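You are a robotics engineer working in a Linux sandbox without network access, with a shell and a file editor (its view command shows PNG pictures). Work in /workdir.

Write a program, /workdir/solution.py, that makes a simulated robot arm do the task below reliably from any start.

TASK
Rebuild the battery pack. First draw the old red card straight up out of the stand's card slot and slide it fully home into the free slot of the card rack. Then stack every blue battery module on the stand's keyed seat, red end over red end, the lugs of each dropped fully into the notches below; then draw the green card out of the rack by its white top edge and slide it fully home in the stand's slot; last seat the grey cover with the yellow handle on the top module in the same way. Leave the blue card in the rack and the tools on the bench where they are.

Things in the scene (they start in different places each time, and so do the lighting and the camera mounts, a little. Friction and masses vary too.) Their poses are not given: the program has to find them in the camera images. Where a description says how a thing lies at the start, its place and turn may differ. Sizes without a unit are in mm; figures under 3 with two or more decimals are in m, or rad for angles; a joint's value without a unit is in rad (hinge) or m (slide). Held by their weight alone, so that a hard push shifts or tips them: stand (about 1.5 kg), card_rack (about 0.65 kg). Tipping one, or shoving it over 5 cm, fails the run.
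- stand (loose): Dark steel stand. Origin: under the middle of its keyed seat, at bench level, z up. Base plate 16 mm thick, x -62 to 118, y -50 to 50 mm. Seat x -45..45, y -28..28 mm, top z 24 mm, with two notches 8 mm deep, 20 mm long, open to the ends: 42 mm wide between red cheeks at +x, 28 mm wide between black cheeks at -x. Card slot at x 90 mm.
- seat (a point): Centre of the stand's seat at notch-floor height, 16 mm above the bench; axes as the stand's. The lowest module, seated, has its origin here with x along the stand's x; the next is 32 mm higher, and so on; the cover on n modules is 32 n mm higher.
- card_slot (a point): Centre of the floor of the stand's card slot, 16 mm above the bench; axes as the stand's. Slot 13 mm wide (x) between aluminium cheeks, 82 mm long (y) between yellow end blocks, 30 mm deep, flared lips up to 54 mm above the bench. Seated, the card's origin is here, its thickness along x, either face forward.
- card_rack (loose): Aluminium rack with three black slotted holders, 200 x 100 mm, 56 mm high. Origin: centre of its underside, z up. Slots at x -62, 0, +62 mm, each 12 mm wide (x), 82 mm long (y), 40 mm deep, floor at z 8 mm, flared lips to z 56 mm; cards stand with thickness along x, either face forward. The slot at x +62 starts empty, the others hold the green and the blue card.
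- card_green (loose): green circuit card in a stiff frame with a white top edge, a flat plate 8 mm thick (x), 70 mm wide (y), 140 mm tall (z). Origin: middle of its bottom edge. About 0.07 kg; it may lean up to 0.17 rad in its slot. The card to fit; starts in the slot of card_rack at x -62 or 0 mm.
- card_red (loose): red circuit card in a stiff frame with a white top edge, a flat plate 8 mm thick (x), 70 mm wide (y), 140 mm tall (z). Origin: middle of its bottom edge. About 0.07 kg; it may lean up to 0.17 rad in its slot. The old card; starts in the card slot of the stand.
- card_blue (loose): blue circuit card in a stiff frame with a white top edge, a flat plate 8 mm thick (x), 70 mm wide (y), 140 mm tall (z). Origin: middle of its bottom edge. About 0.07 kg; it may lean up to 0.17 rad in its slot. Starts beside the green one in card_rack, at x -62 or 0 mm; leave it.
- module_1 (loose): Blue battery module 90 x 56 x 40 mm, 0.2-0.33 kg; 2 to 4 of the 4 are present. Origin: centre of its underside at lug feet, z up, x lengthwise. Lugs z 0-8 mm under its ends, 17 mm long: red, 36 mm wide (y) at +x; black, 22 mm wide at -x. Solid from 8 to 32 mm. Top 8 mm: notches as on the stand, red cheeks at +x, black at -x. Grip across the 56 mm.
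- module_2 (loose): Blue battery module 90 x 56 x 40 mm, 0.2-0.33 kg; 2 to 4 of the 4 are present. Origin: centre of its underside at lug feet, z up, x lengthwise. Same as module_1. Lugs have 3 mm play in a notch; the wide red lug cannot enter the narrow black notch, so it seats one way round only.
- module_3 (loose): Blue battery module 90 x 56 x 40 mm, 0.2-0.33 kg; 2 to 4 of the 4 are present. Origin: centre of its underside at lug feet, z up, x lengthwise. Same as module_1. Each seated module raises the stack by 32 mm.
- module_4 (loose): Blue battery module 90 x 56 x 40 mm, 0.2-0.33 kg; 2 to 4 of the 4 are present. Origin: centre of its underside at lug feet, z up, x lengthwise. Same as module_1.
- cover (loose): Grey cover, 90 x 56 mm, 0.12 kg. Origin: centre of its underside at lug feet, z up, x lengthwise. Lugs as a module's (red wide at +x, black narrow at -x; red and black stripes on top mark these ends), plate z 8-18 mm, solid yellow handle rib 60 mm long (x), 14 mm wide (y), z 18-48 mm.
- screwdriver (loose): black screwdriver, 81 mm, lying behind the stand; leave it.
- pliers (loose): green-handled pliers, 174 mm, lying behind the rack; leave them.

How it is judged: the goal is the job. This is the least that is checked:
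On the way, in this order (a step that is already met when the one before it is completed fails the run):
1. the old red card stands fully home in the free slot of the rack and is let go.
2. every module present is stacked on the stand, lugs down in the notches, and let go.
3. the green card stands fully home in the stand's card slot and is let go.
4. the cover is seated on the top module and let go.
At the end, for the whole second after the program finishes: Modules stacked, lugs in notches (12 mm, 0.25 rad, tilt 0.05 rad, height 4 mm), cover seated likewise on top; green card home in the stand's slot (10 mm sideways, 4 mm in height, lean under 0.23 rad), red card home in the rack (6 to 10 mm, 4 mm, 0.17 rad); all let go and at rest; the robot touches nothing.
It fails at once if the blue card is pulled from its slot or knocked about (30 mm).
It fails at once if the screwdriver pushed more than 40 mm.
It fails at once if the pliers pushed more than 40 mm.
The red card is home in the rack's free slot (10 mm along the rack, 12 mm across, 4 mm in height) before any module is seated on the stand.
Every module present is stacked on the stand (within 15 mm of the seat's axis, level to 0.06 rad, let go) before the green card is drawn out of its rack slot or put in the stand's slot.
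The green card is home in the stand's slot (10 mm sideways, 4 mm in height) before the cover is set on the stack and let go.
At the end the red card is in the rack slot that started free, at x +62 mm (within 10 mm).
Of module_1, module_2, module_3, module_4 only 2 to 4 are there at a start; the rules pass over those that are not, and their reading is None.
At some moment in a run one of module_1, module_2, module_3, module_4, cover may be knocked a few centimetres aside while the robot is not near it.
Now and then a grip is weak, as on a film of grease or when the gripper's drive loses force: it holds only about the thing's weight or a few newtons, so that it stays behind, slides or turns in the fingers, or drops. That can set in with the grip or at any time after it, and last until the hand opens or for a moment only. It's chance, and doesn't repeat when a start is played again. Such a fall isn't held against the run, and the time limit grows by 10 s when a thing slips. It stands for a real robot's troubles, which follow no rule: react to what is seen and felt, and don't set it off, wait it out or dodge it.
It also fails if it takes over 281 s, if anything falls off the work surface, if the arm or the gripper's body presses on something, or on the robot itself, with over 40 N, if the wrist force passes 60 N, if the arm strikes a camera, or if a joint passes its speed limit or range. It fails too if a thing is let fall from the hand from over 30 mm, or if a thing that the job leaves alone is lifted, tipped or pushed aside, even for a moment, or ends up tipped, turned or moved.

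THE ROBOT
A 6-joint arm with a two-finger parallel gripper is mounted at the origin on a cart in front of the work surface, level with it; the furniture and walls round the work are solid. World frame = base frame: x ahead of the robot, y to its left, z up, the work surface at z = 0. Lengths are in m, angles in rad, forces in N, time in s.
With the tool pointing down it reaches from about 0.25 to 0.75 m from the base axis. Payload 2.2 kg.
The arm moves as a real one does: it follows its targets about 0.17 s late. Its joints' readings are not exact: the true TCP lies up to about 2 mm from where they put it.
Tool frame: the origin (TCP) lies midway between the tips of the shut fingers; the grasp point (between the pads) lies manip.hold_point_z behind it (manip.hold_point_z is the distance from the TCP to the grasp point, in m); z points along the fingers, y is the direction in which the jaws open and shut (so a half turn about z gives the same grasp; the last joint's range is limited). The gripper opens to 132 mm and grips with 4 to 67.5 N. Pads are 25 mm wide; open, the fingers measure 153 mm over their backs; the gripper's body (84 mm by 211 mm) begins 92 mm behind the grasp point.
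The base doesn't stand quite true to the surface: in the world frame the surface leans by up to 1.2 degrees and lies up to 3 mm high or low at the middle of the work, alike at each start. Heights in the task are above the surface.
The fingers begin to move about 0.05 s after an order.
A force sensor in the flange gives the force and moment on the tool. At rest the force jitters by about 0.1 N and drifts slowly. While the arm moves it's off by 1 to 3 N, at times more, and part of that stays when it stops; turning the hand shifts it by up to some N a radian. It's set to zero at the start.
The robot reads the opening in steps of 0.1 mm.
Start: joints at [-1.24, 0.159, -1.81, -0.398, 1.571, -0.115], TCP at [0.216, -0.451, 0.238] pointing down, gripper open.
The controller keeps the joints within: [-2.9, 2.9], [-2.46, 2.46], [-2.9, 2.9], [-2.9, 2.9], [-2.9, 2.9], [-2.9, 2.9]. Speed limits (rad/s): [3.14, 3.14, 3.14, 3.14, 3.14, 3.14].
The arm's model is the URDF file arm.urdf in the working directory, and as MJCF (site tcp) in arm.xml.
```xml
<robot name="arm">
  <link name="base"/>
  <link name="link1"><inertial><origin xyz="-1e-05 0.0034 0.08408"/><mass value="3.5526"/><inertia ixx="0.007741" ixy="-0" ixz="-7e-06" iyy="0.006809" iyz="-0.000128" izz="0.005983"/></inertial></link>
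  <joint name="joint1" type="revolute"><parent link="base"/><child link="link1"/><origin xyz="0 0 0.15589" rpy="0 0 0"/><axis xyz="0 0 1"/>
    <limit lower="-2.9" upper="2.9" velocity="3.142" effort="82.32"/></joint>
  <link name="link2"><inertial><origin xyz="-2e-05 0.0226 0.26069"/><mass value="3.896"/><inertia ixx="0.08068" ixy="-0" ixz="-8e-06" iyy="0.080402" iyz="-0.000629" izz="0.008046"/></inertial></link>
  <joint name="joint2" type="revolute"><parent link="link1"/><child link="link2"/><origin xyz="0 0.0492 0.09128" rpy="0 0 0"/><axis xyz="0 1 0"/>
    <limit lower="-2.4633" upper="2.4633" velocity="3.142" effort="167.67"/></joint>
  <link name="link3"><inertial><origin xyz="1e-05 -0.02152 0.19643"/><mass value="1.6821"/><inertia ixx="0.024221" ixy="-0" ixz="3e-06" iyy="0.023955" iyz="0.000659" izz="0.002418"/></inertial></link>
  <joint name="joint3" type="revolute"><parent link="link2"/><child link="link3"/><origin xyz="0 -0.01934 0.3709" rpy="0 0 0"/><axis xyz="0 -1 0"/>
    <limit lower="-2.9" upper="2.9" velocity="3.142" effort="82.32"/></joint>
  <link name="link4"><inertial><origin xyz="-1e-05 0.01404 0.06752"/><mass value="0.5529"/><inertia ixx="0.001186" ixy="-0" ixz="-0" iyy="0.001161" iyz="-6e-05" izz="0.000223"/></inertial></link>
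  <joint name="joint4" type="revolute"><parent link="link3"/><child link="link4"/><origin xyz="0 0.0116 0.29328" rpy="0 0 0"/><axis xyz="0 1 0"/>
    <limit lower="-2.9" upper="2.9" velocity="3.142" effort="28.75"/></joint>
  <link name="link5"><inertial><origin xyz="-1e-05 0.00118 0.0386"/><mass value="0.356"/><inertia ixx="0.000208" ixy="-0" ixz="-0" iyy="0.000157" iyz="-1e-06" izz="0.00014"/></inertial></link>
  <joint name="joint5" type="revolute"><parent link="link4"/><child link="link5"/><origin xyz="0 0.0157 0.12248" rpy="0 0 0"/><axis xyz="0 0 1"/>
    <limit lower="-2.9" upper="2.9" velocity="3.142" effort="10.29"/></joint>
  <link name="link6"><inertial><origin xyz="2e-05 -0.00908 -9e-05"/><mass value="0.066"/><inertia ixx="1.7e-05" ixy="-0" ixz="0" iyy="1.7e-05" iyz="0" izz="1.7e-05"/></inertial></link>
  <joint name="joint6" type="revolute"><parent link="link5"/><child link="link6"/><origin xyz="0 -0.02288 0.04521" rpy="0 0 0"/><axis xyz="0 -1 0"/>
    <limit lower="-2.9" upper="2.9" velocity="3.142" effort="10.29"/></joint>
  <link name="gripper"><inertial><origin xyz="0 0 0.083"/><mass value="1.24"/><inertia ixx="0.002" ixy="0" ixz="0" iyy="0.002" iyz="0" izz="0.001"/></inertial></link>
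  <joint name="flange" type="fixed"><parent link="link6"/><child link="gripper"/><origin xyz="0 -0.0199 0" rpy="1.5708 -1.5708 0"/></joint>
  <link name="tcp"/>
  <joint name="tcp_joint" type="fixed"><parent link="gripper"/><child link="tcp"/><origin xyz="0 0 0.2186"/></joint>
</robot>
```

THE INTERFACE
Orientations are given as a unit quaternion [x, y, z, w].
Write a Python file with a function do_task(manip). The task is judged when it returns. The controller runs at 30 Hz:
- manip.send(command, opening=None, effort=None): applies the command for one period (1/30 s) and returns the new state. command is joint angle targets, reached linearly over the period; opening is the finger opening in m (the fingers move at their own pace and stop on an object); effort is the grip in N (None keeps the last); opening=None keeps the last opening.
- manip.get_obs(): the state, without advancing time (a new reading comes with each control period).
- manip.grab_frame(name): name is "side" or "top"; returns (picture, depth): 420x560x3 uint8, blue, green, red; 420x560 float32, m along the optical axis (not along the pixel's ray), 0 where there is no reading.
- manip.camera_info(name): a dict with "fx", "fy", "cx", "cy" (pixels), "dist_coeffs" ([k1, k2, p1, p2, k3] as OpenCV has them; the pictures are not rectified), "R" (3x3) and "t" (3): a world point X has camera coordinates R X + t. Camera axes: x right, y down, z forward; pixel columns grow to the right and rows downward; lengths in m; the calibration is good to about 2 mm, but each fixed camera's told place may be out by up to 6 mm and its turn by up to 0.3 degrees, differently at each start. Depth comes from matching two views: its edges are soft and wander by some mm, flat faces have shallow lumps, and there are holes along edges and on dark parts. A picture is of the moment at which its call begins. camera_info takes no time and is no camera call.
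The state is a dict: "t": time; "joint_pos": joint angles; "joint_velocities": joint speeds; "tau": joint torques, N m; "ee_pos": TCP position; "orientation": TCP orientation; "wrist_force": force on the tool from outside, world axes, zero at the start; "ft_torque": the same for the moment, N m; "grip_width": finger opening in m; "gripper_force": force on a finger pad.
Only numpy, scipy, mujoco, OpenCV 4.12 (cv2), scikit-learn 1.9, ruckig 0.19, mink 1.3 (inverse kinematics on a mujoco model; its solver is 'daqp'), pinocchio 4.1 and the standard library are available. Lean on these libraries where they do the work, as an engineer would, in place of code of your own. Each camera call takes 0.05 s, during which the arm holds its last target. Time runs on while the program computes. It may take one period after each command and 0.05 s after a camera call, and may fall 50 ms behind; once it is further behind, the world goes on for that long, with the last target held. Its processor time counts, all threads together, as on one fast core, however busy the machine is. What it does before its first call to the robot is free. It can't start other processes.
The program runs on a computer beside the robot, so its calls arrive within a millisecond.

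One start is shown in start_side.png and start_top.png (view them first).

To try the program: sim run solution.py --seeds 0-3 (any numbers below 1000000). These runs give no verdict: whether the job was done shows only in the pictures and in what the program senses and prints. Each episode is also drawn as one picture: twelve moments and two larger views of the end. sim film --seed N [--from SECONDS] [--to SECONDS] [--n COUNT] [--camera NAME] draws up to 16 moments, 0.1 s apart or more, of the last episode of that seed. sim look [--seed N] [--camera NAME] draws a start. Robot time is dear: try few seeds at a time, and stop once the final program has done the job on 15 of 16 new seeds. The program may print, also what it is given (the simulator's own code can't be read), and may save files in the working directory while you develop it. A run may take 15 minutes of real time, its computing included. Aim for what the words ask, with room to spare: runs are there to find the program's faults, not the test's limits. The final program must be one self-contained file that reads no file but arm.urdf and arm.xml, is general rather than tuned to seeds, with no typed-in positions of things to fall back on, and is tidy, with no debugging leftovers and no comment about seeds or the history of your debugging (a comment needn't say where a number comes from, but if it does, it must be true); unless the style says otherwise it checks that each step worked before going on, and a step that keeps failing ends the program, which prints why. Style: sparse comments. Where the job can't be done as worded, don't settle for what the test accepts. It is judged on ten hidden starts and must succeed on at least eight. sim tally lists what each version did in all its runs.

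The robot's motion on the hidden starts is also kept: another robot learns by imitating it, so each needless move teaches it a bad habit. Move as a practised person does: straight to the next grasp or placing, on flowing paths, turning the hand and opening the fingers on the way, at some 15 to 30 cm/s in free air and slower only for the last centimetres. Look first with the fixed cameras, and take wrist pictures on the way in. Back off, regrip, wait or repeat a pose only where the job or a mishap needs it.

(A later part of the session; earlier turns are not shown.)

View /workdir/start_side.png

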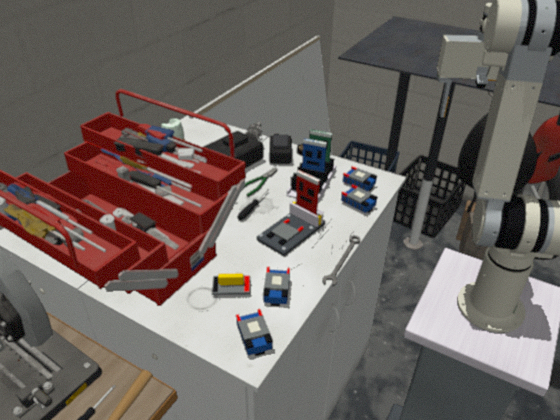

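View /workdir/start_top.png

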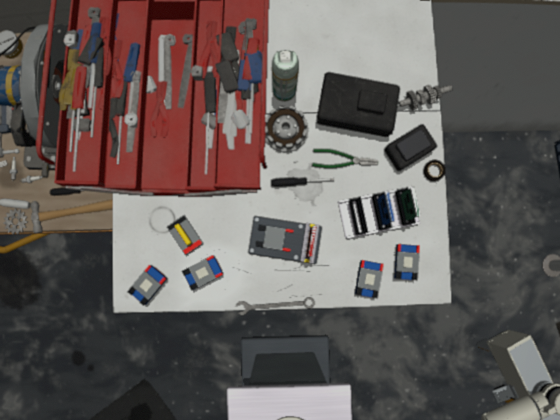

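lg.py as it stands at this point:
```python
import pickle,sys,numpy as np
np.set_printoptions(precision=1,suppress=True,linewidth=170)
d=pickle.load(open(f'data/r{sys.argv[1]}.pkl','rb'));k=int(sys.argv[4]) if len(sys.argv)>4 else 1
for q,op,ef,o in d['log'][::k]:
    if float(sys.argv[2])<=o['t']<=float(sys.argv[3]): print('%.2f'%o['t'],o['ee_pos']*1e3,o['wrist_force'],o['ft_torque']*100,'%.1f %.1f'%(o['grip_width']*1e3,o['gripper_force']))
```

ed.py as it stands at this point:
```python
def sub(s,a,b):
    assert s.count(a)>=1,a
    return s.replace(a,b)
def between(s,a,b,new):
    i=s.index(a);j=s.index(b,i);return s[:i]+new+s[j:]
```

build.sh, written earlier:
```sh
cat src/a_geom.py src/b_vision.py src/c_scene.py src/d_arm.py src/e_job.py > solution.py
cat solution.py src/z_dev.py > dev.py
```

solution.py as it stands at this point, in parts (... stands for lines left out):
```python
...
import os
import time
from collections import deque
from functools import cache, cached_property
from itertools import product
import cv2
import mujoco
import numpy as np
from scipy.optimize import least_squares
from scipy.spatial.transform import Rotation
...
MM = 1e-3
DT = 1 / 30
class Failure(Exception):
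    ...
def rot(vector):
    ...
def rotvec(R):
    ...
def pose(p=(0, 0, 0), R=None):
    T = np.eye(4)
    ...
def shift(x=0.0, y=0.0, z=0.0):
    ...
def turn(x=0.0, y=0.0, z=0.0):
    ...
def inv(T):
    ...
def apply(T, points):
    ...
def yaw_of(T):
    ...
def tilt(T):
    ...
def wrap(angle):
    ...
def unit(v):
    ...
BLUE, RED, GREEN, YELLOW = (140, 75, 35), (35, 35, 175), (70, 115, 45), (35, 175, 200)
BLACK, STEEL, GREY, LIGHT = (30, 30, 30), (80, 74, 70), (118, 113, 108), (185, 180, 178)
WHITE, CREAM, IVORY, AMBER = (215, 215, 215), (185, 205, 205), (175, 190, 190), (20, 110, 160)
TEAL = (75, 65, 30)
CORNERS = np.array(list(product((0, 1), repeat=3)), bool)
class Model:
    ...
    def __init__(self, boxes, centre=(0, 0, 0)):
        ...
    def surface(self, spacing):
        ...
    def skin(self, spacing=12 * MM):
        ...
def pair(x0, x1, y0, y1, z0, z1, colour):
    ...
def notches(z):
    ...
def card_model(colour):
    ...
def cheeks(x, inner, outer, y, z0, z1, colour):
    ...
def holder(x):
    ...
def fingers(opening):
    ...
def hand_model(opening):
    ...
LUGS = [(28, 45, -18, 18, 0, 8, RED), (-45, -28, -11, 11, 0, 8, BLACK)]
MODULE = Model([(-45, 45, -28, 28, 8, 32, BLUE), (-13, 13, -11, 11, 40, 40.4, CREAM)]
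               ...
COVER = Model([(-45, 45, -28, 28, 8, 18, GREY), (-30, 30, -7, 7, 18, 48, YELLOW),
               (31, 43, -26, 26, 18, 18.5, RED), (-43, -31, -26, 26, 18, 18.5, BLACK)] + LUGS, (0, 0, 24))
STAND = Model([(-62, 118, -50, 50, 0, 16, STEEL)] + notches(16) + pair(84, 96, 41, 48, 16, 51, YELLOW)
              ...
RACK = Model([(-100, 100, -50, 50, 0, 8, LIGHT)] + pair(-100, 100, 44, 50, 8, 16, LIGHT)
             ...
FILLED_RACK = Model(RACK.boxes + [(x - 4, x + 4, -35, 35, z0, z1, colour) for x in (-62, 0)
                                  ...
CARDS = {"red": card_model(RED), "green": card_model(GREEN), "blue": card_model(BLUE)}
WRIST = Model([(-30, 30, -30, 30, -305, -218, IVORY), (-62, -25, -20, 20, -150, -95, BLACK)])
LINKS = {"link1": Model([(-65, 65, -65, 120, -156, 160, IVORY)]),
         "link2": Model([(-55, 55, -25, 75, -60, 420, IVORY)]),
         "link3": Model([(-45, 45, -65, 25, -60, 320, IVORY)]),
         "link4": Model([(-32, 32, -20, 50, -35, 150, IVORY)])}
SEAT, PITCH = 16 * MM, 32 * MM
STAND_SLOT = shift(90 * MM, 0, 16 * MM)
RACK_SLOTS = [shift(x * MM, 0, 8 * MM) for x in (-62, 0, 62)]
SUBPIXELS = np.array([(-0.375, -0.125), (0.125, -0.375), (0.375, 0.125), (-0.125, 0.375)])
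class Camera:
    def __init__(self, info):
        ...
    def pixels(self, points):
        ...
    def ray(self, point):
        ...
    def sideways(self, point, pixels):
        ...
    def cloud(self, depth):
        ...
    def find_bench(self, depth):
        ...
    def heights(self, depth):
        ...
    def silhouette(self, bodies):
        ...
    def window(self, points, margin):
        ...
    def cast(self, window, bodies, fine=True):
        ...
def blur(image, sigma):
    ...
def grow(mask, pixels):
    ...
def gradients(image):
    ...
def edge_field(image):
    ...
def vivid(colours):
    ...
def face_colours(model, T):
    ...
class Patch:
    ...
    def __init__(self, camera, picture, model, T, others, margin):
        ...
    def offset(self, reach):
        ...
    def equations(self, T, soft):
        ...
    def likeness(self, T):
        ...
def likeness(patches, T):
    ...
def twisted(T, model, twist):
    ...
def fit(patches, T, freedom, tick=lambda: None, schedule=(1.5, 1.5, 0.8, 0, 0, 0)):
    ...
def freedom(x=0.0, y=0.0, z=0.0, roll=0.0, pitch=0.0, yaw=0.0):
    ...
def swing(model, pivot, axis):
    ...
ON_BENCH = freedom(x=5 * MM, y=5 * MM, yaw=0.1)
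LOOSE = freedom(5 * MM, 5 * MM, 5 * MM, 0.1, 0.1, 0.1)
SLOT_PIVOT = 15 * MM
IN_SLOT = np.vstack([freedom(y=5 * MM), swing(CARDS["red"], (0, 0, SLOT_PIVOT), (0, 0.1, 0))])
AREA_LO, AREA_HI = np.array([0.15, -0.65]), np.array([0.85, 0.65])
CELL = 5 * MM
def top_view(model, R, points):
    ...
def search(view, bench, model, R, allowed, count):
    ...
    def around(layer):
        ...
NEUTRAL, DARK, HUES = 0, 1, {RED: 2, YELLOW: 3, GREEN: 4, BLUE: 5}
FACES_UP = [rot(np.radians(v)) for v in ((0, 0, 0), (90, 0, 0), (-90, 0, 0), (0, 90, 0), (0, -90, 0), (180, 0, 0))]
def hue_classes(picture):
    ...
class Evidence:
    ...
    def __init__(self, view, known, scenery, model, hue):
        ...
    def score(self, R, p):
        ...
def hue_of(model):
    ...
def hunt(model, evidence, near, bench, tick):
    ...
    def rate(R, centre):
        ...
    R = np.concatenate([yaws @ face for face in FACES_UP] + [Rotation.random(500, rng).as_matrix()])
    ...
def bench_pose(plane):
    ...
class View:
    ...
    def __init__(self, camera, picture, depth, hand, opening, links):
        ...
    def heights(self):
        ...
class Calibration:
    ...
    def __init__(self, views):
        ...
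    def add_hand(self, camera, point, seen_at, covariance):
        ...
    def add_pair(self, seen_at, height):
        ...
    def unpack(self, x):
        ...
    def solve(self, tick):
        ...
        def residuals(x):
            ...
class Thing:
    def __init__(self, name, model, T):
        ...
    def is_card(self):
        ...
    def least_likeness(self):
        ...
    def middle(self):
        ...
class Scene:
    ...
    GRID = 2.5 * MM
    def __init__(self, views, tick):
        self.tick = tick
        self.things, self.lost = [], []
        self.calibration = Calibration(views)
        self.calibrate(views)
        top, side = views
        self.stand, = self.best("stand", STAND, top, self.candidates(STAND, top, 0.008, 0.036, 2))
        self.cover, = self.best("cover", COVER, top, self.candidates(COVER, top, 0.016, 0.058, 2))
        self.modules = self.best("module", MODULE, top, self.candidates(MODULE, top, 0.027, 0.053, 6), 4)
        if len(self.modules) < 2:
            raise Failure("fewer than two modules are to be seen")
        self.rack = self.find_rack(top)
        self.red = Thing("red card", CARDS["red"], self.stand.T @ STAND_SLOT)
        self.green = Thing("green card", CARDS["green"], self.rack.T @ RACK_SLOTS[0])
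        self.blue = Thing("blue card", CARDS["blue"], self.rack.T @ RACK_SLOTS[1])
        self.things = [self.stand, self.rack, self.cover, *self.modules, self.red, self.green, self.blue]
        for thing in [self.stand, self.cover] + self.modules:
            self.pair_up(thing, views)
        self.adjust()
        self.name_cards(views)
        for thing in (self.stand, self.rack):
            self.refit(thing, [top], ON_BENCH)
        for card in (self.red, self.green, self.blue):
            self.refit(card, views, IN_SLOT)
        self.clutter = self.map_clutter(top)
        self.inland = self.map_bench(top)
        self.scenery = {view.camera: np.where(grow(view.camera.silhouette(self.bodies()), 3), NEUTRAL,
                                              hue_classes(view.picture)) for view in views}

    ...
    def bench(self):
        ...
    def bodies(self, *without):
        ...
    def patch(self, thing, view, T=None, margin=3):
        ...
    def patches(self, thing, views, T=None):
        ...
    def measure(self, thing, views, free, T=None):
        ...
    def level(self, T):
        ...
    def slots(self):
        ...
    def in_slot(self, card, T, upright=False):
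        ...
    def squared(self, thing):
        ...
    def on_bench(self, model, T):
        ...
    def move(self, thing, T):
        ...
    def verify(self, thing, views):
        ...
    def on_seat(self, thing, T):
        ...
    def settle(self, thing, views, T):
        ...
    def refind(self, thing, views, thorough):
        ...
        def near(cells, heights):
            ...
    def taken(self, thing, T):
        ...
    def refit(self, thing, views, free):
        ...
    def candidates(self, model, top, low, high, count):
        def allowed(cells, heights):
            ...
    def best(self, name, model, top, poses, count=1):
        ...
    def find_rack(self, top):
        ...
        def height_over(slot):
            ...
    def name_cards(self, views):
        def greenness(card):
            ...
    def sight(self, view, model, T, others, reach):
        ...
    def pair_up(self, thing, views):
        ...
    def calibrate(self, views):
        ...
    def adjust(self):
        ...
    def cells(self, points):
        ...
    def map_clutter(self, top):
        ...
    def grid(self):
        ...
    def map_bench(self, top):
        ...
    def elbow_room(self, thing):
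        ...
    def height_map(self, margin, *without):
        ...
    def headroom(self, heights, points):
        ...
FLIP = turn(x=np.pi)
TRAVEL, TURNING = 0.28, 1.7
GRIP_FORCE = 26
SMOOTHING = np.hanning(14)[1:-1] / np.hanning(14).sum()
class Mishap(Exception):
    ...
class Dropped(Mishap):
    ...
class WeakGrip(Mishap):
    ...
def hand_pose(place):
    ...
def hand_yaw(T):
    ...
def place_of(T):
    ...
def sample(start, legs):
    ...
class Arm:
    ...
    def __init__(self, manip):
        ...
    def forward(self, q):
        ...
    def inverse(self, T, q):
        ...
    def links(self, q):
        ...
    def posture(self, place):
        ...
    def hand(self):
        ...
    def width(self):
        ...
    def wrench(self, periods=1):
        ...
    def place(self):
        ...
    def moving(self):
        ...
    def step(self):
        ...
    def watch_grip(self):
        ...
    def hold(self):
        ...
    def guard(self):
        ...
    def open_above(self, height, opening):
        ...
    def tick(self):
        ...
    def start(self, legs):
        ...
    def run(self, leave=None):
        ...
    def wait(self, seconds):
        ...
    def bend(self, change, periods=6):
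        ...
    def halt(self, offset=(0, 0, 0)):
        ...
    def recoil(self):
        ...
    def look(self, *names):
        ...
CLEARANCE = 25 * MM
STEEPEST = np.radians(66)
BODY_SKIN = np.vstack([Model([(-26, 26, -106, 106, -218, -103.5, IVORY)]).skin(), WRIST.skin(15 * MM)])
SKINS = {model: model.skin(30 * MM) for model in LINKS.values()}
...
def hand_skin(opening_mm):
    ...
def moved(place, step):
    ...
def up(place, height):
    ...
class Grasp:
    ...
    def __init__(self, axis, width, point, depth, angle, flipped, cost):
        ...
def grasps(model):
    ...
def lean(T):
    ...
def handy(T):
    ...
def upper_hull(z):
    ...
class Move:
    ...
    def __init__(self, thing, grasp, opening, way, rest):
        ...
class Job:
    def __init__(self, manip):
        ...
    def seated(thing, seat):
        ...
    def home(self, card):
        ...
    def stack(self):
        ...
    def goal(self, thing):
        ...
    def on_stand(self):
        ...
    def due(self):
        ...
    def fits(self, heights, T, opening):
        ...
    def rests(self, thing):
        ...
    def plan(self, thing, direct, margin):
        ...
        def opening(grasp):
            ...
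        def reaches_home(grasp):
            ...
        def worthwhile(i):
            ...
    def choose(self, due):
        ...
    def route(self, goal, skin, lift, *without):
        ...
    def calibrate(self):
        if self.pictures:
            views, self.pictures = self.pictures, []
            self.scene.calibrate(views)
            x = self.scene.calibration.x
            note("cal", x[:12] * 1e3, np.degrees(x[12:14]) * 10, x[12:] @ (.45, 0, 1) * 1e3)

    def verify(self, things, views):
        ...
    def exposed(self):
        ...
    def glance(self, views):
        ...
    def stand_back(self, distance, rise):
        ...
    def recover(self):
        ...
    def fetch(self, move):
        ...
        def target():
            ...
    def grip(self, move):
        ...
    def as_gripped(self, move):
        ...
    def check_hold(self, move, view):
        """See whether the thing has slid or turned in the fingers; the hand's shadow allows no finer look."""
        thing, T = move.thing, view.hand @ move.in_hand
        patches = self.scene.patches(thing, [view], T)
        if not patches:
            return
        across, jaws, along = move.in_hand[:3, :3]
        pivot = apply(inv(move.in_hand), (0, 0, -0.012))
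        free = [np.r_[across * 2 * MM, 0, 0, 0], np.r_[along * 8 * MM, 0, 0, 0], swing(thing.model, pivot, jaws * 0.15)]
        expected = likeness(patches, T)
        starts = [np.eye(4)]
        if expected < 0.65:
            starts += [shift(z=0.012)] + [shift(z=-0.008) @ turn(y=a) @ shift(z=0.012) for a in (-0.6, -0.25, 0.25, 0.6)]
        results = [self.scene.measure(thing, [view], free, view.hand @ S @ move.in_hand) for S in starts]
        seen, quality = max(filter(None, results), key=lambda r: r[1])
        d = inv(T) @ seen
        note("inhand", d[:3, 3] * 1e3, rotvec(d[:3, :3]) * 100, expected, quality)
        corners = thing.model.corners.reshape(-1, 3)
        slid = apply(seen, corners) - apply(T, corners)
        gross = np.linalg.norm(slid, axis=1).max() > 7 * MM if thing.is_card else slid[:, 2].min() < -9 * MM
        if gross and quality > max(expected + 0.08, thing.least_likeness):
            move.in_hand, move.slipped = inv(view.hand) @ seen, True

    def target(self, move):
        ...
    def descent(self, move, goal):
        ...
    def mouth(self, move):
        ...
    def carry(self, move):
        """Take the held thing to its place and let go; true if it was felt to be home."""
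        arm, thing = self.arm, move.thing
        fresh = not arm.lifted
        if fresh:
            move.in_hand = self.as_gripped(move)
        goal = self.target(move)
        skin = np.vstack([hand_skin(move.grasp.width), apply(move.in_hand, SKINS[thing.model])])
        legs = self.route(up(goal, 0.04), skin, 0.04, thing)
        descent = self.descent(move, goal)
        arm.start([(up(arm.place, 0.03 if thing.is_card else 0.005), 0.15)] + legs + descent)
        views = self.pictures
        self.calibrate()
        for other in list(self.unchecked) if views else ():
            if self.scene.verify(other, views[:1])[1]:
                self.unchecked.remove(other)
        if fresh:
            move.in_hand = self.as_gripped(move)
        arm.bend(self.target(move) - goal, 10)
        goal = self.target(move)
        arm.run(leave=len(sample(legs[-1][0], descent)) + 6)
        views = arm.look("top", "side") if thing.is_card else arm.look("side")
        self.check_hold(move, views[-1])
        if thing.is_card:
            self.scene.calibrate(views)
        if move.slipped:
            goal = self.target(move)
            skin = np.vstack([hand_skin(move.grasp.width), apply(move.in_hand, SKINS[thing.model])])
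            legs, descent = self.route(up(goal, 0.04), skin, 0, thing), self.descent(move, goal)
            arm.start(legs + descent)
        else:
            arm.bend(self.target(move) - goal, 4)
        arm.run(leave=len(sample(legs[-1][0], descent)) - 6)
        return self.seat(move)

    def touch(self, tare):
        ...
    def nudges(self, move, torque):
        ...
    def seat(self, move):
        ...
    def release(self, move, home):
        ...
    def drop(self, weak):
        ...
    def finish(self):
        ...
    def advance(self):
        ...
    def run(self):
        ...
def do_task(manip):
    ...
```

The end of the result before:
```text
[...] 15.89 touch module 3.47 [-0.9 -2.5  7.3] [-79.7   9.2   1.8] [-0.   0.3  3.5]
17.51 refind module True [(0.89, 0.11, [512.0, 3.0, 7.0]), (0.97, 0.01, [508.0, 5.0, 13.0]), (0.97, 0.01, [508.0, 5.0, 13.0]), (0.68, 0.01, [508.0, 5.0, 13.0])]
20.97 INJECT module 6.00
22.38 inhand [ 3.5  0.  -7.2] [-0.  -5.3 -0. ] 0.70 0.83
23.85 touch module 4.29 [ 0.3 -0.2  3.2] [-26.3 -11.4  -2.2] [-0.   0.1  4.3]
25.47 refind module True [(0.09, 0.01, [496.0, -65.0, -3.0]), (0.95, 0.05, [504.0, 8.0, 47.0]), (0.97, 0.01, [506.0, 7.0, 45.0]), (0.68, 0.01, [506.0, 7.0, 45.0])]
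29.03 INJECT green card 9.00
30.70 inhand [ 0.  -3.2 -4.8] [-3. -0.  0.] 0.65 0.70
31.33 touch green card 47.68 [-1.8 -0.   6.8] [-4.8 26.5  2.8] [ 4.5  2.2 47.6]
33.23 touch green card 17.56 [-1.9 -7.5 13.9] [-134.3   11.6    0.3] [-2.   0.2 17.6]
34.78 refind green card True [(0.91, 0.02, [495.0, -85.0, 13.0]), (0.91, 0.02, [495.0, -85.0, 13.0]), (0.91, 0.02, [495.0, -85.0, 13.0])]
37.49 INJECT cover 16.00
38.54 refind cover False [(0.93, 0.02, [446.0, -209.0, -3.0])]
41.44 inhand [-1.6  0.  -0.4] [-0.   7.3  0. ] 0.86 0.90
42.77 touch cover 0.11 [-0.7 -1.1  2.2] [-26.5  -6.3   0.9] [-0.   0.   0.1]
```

```bash
cd /workdir && python - <<'P'
import pickle
for s in range(4,12):
    d=pickle.load(open(f'data/r{s}.pkl','rb'))
    print(s,[(n.split()[-2],n.split()[-1]) for n in d['notes'] if ' inhand' in n])
P
python lg.py 12 39.6 41.0 1 | cut -c1-170 | head -50
```

```text
4 [('0.88', '0.90'), ('0.77', '0.79'), ('0.86', '0.89'), ('0.80', '0.86'), ('0.67', '0.65'), ('0.87', '0.90')]
5 [('0.88', '0.89'), ('0.72', '0.83'), ('0.90', '0.91'), ('0.70', '0.70'), ('0.83', '0.86')]
6 [('0.90', '0.91'), ('0.56', '0.80'), ('0.91', '0.92'), ('0.89', '0.90'), ('0.81', '0.90'), ('0.73', '0.74'), ('0.91', '0.91')]
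7 [('0.85', '0.87'), ('0.84', '0.85'), ('0.77', '0.86'), ('0.67', '0.77'), ('0.71', '0.80'), ('0.44', '0.59'), ('0.88', '0.92')]
8 [('0.96', '0.96'), ('0.94', '0.94'), ('0.94', '0.95'), ('0.75', '0.78'), ('0.83', '0.83'), ('0.81', '0.83'), ('0.85', '0.88'), ('0.87', '0.87')]
9 [('0.92', '0.92'), ('0.93', '0.93'), ('0.77', '0.83'), ('0.82', '0.83'), ('0.84', '0.89'), ('0.80', '0.83')]
10 [('0.95', '0.95'), ('0.76', '0.79'), ('0.73', '0.78'), ('0.76', '0.80'), ('0.88', '0.89'), ('0.88', '0.89')]
11 [('0.96', '0.96'), ('0.86', '0.86'), ('0.74', '0.81'), ('0.89', '0.89'), ('0.82', '0.88'), ('0.79', '0.80'), ('0.79', '0.86')]
39.67 [ 496.6 -104.5  237.5] [-0.1  0.1 -0.5] [19.5  6.  -3. ] 7.5 26.0
39.71 [ 494.7 -100.3  235.4] [ 0.1 -0.9 -0.1] [12.7  4.8 -2.8] 7.5 26.0
39.74 [493.1 -96.4 233.6] [ 0.7 -1.9  0.4] [-0.8  2.4 -4.1] 7.5 26.0
39.77 [491.6 -92.  231.6] [ 0.5 -3.5  0.4] [-0.6 -4.8 -3.4] 7.5 26.0
39.81 [489.6 -86.7 229. ] [ 0.9 -3.1  0.4] [-1.3 -5.6 -3.5] 7.5 26.0
39.84 [487.1 -80.7 226. ] [ 1.5 -2.4  0.3] [ 3.4 -2.4 -5.5] 7.5 26.0
39.88 [484.2 -74.1 222.4] [ 0.6 -1.8 -0.3] [ 5.2 -1.2 -4.7] 7.5 26.0
39.91 [481.1 -67.2 218.6] [ 0.5 -0.9 -0.5] [ 6.3 -0.  -2.8] 7.5 26.0
39.94 [477.9 -60.  214.7] [ 0.1 -1.3  0.2] [11.   2.2 -5.5] 7.5 26.0
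39.98 [474.8 -53.  210.8] [-0.9 -0.3 -0.2] [13.1  2.8 -3.4] 7.5 26.0
40.01 [471.8 -46.2 206.7] [ 0.5 -0.6 -0.7] [15.7  4.8 -4.9] 7.5 26.0
40.04 [469.  -40.  202.7] [ 0.3 -0.5 -1.5] [17.6  5.1 -3.6] 7.5 26.0
40.08 [466.6 -34.5 198.6] [ 0.   0.2 -0.4] [19.9  4.4 -4.4] 7.5 26.0
40.11 [464.4 -29.8 194.6] [-0.7  0.2 -1.3] [22.2  1.8 -2.7] 7.5 26.0
40.14 [462.5 -25.9 191.3] [-0.3 -0.2 -0.8] [20.8  7.  -5.5] 7.5 26.0
40.17 [461.2 -23.  188.5] [-0.7 -0.2 -0. ] [20.3  6.8 -3.3] 7.5 26.0
40.21 [462.3 -21.1 187.9] [-3.   1.  23.4] [37.2 46.8 -1. ] 7.5 26.2
40.24 [464.  -19.9 187.8] [-4.7  1.5 26.8] [ 67.1 110.6   0.3] 7.5 26.3
40.27 [464.9 -19.  187.6] [-5.9  3.4 31.4] [104.8 130.8  -1.3] 7.5 26.4
40.31 [465.1 -19.  187.6] [-5.2  0.6 28.5] [ 72.6 129.3  -0.8] 7.5 26.4
40.34 [464.8 -19.  187.6] [-3.7  1.1 22.1] [68.3 94.8 -2.3] 7.5 26.3
40.38 [464.  -18.9 187.7] [-1.3  0.3 13.7] [43.8 47.4 -1.7] 7.5 26.2
40.41 [463.3 -19.1 187.9] [ 0.1 -0.3  8. ] [20.5 14.1 -1.4] 7.5 26.1
40.44 [462.7 -19.3 188. ] [ 0.7 -1.6  5.2] [13.2 -6.2 -2.6] 7.5 26.0
40.48 [462.3 -19.5 188. ] [ 0.8 -1.8  3.6] [  9.2 -14.9  -3.4] 7.5 26.0
40.51 [462.  -19.7 188.1] [ 1.1 -1.6  2.8] [  8.2 -18.3  -4.3] 7.5 26.0
40.54 [461.8 -19.8 188.1] [ 1.2 -1.7  2.4] [ 10.8 -16.1  -5.7] 7.5 26.0
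40.58 [461.5 -19.9 188.1] [ 1.  -1.4  2.1] [ 11.5 -15.5  -3.8] 7.5 26.0
40.61 [461.3 -20.  188.2] [ 0.5 -1.3  1.5] [ 10.8 -10.3  -2.7] 7.5 26.0
40.64 [461.1 -20.1 188.2] [ 0.6 -1.3  0.5] [10.2 -5.3 -2.9] 7.5 26.0
40.67 [460.9 -20.1 188.2] [ 0.1 -0.9 -0.2] [ 9.3  0.7 -3.4] 7.5 26.0
40.71 [460.8 -20.2 188.3] [ 0.1 -1.1 -0.5] [ 7.7  2.8 -2.8] 7.5 26.0
40.74 [460.7 -20.3 188.5] [ 0.3 -1.1 -0.8] [ 8.3  3.  -2.5] 7.5 26.0
40.83 [461.  -20.5 189.6] [-0.2 -0.8 -1.3] [ 3.   3.8 -1.8] 7.5 26.0
40.91 [461.4 -20.7 191.5] [-0.1 -0.2 -0.8] [2.  2.4 0.5] 7.5 26.0
40.94 [461.6 -20.8 192.3] [-0.  -0.4 -1. ] [ 1.8  0.5 -0.9] 7.5 26.0
40.98 [461.6 -20.8 193.2] [ 0.1 -0.7 -1.3] [ 4.6 -0.3 -0.6] 7.5 26.0
```

```bash
cd /workdir && python - <<'P'
from ed import *
s=open('src/e_job.py').read()
s=sub(s,"""            x = self.scene.calibration.x
            note("cal", x[:12] * 1e3, np.degrees(x[12:14]) * 10, x[12:] @ (.45, 0, 1) * 1e3)
""","")
s=sub(s,"""        d = inv(T) @ seen
        note("inhand", d[:3, 3] * 1e3, rotvec(d[:3, :3]) * 100, expected, quality)
""","""        note("inhand", (inv(T) @ seen)[:3, 3] * 1e3, rotvec((inv(T) @ seen)[:3, :3]) * 100, expected, quality)
""")
s=sub(s,"arm.run(leave=len(sample(legs[-1][0], descent)) + 6)","arm.run(leave=len(sample(legs[-1][0], descent)) + 11)")
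open('src/e_job.py','w').write(s)
open('build.sh','w').write('''cat src/a_geom.py src/b_vision.py src/c_scene.py src/d_arm.py src/e_job.py src/z_dev.py > dev.py
cat src/a_geom.py src/b_vision.py src/c_scene.py src/d_arm.py src/e_job.py | grep -v '^ *note(' > solution.py
''')
P
sh build.sh; grep -n "note\|seed" solution.py; awk 'length>120' solution.py; wc -l solution.py; sed -n 300,318p src/c_scene.py
python - <<'P'
import ast,re
src=open('solution.py').read();t=ast.parse(src)
names=set()
for n in ast.walk(t):
    if isinstance(n,(ast.FunctionDef,ast.ClassDef)): names.add(n.name)
    if isinstance(n,ast.Name) and isinstance(n.ctx,ast.Store): names.add(n.id)
    if isinstance(n,ast.Attribute) and isinstance(n.ctx,ast.Store): names.add(n.attr)
    if isinstance(n,ast.alias): names.add(n.name)
loads={n.id for n in ast.walk(t) if isinstance(n,ast.Name) and isinstance(n.ctx,ast.Load)}|{n.attr for n in ast.walk(t) if isinstance(n,ast.Attribute) and isinstance(n.ctx,ast.Load)}
print(sorted(names-loads))
for f in ast.walk(t):
    if isinstance(f,ast.FunctionDef):
        st={n.id for n in ast.walk(f) if isinstance(n,ast.Name) and isinstance(n.ctx,ast.Store)}|{a.arg for a in f.args.args}
        ld={n.id for n in ast.walk(f) if isinstance(n,ast.Name) and isinstance(n.ctx,ast.Load)}
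        if st-ld-{'_'}: print(f.name,st-ld)
P
```

```text
        return any(other.model is thing.model and other not in self.lost and np.linalg.norm(other.middle - middle) < 0.02
            if opening(grasp) and (direct or worthwhile(i)) and self.fits(heights, poses[i] @ grasp.T, grasp.width + 12):
            starts += [shift(z=0.012)] + [shift(z=-0.008) @ turn(y=a) @ shift(z=0.012) for a in (-0.6, -0.25, 0.25, 0.6)]
1808 solution.py
                     view.robot + self.bodies(thing), margin)

    def patches(self, thing, views, T=None):
        return [p for p in (self.patch(thing, view, T) for view in views) if p.seen > 0.25]

    def measure(self, thing, views, free, T=None):
        """Fitted pose and likeness of a thing; None if too little of it is in sight."""
        T = thing.T if T is None else T
        patches = self.patches(thing, views, T)
        if not patches:
            return None
        T = fit(patches, T, free, self.tick)[0]
        return T, likeness(patches, T)

    def level(self, T):
        """The freedom of a thing that slides and turns on a level support."""
        x, y, z = self.bench[:3, :3].T @ T[:3, :3]
        return np.array([np.r_[5 * MM * x, 0, 0, 0], np.r_[5 * MM * y, 0, 0, 0], np.r_[0, 0, 0, 0.1 * z]])

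['_', '__init__', 'do_task', 'numpy', 'os']
__init__ {'side'}
```

```bash
cd /workdir && python - <<'P'
from ed import *
s=open('src/a_geom.py').read()
s=sub(s,"import os\n","")
open('src/a_geom.py','w').write(s)
s=open('src/c_scene.py').read()
s=sub(s,"        top, side = views\n","        top = views[0]\n")
s=sub(s,"""        return any(other.model is thing.model and other not in self.lost and np.linalg.norm(other.middle - middle) < 0.02
                   for other in self.things)""","""        return any(np.linalg.norm(other.middle - middle) < 0.02
                   for other in self.things if other.model is thing.model and other not in self.lost)""")
open('src/c_scene.py','w').write(s)
s=open('src/e_job.py').read()
s=sub(s,"""            if opening(grasp) and (direct or worthwhile(i)) and self.fits(heights, poses[i] @ grasp.T, grasp.width + 12):""","""            if (opening(grasp) and (direct or worthwhile(i))
                    and self.fits(heights, poses[i] @ grasp.T, grasp.width + 12)):""")
s=sub(s,"""            starts += [shift(z=0.012)] + [shift(z=-0.008) @ turn(y=a) @ shift(z=0.012) for a in (-0.6, -0.25, 0.25, 0.6)]""","""            starts.append(shift(z=0.012))
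            starts += [shift(z=-0.008) @ turn(y=a) @ shift(z=0.012) for a in (-0.6, -0.25, 0.25, 0.6)]""")
open('src/e_job.py','w').write(s)
P
sh build.sh; sim run solution.py --seeds 100-103
```

```text
seed 100: ran (36.21 s, 1.97 s of it while the program computed)
  peaks (forces smoothed over 0.04 s; joint_speed as a share of its limit): {'wrist_N': 9.85, 'joint_speed': 0.66}
  printed:
    14.2 s: the grip is weak
    28.4 s: the grip is weak
    Stopped: the module cannot be found
seed 101: ran (59.8 s, 2.05 s of it while the program computed)
  peaks (forces smoothed over 0.04 s; joint_speed as a share of its limit): {'wrist_N': 14.36, 'joint_speed': 0.55}
  printed:
    4.3 s: the grip is weak
    21.1 s: the grip is weak
    The pack is rebuilt.
seed 102: ran (40.95 s, 1.67 s of it while the program computed)
  peaks (forces smoothed over 0.04 s; joint_speed as a share of its limit): {'wrist_N': 17.5, 'joint_speed': 0.45}
  printed:
    The pack is rebuilt.
seed 103: ran (48.6 s, 1.95 s of it while the program computed)
  peaks (forces smoothed over 0.04 s; joint_speed as a share of its limit): {'wrist_N': 13.57, 'joint_speed': 0.69}
  printed:
    The pack is rebuilt.
seed 100 drawn, picture: /workdir/pics/film_51_100.png
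seed 101 drawn, picture: /workdir/pics/film_51_101.png
seed 102 drawn, picture: /workdir/pics/film_51_102.png
seed 103 drawn, picture: /workdir/pics/film_51_103.png
4 run
```

View /workdir/pics/film_51_100.png

View /workdir/pics/film_51_101.png

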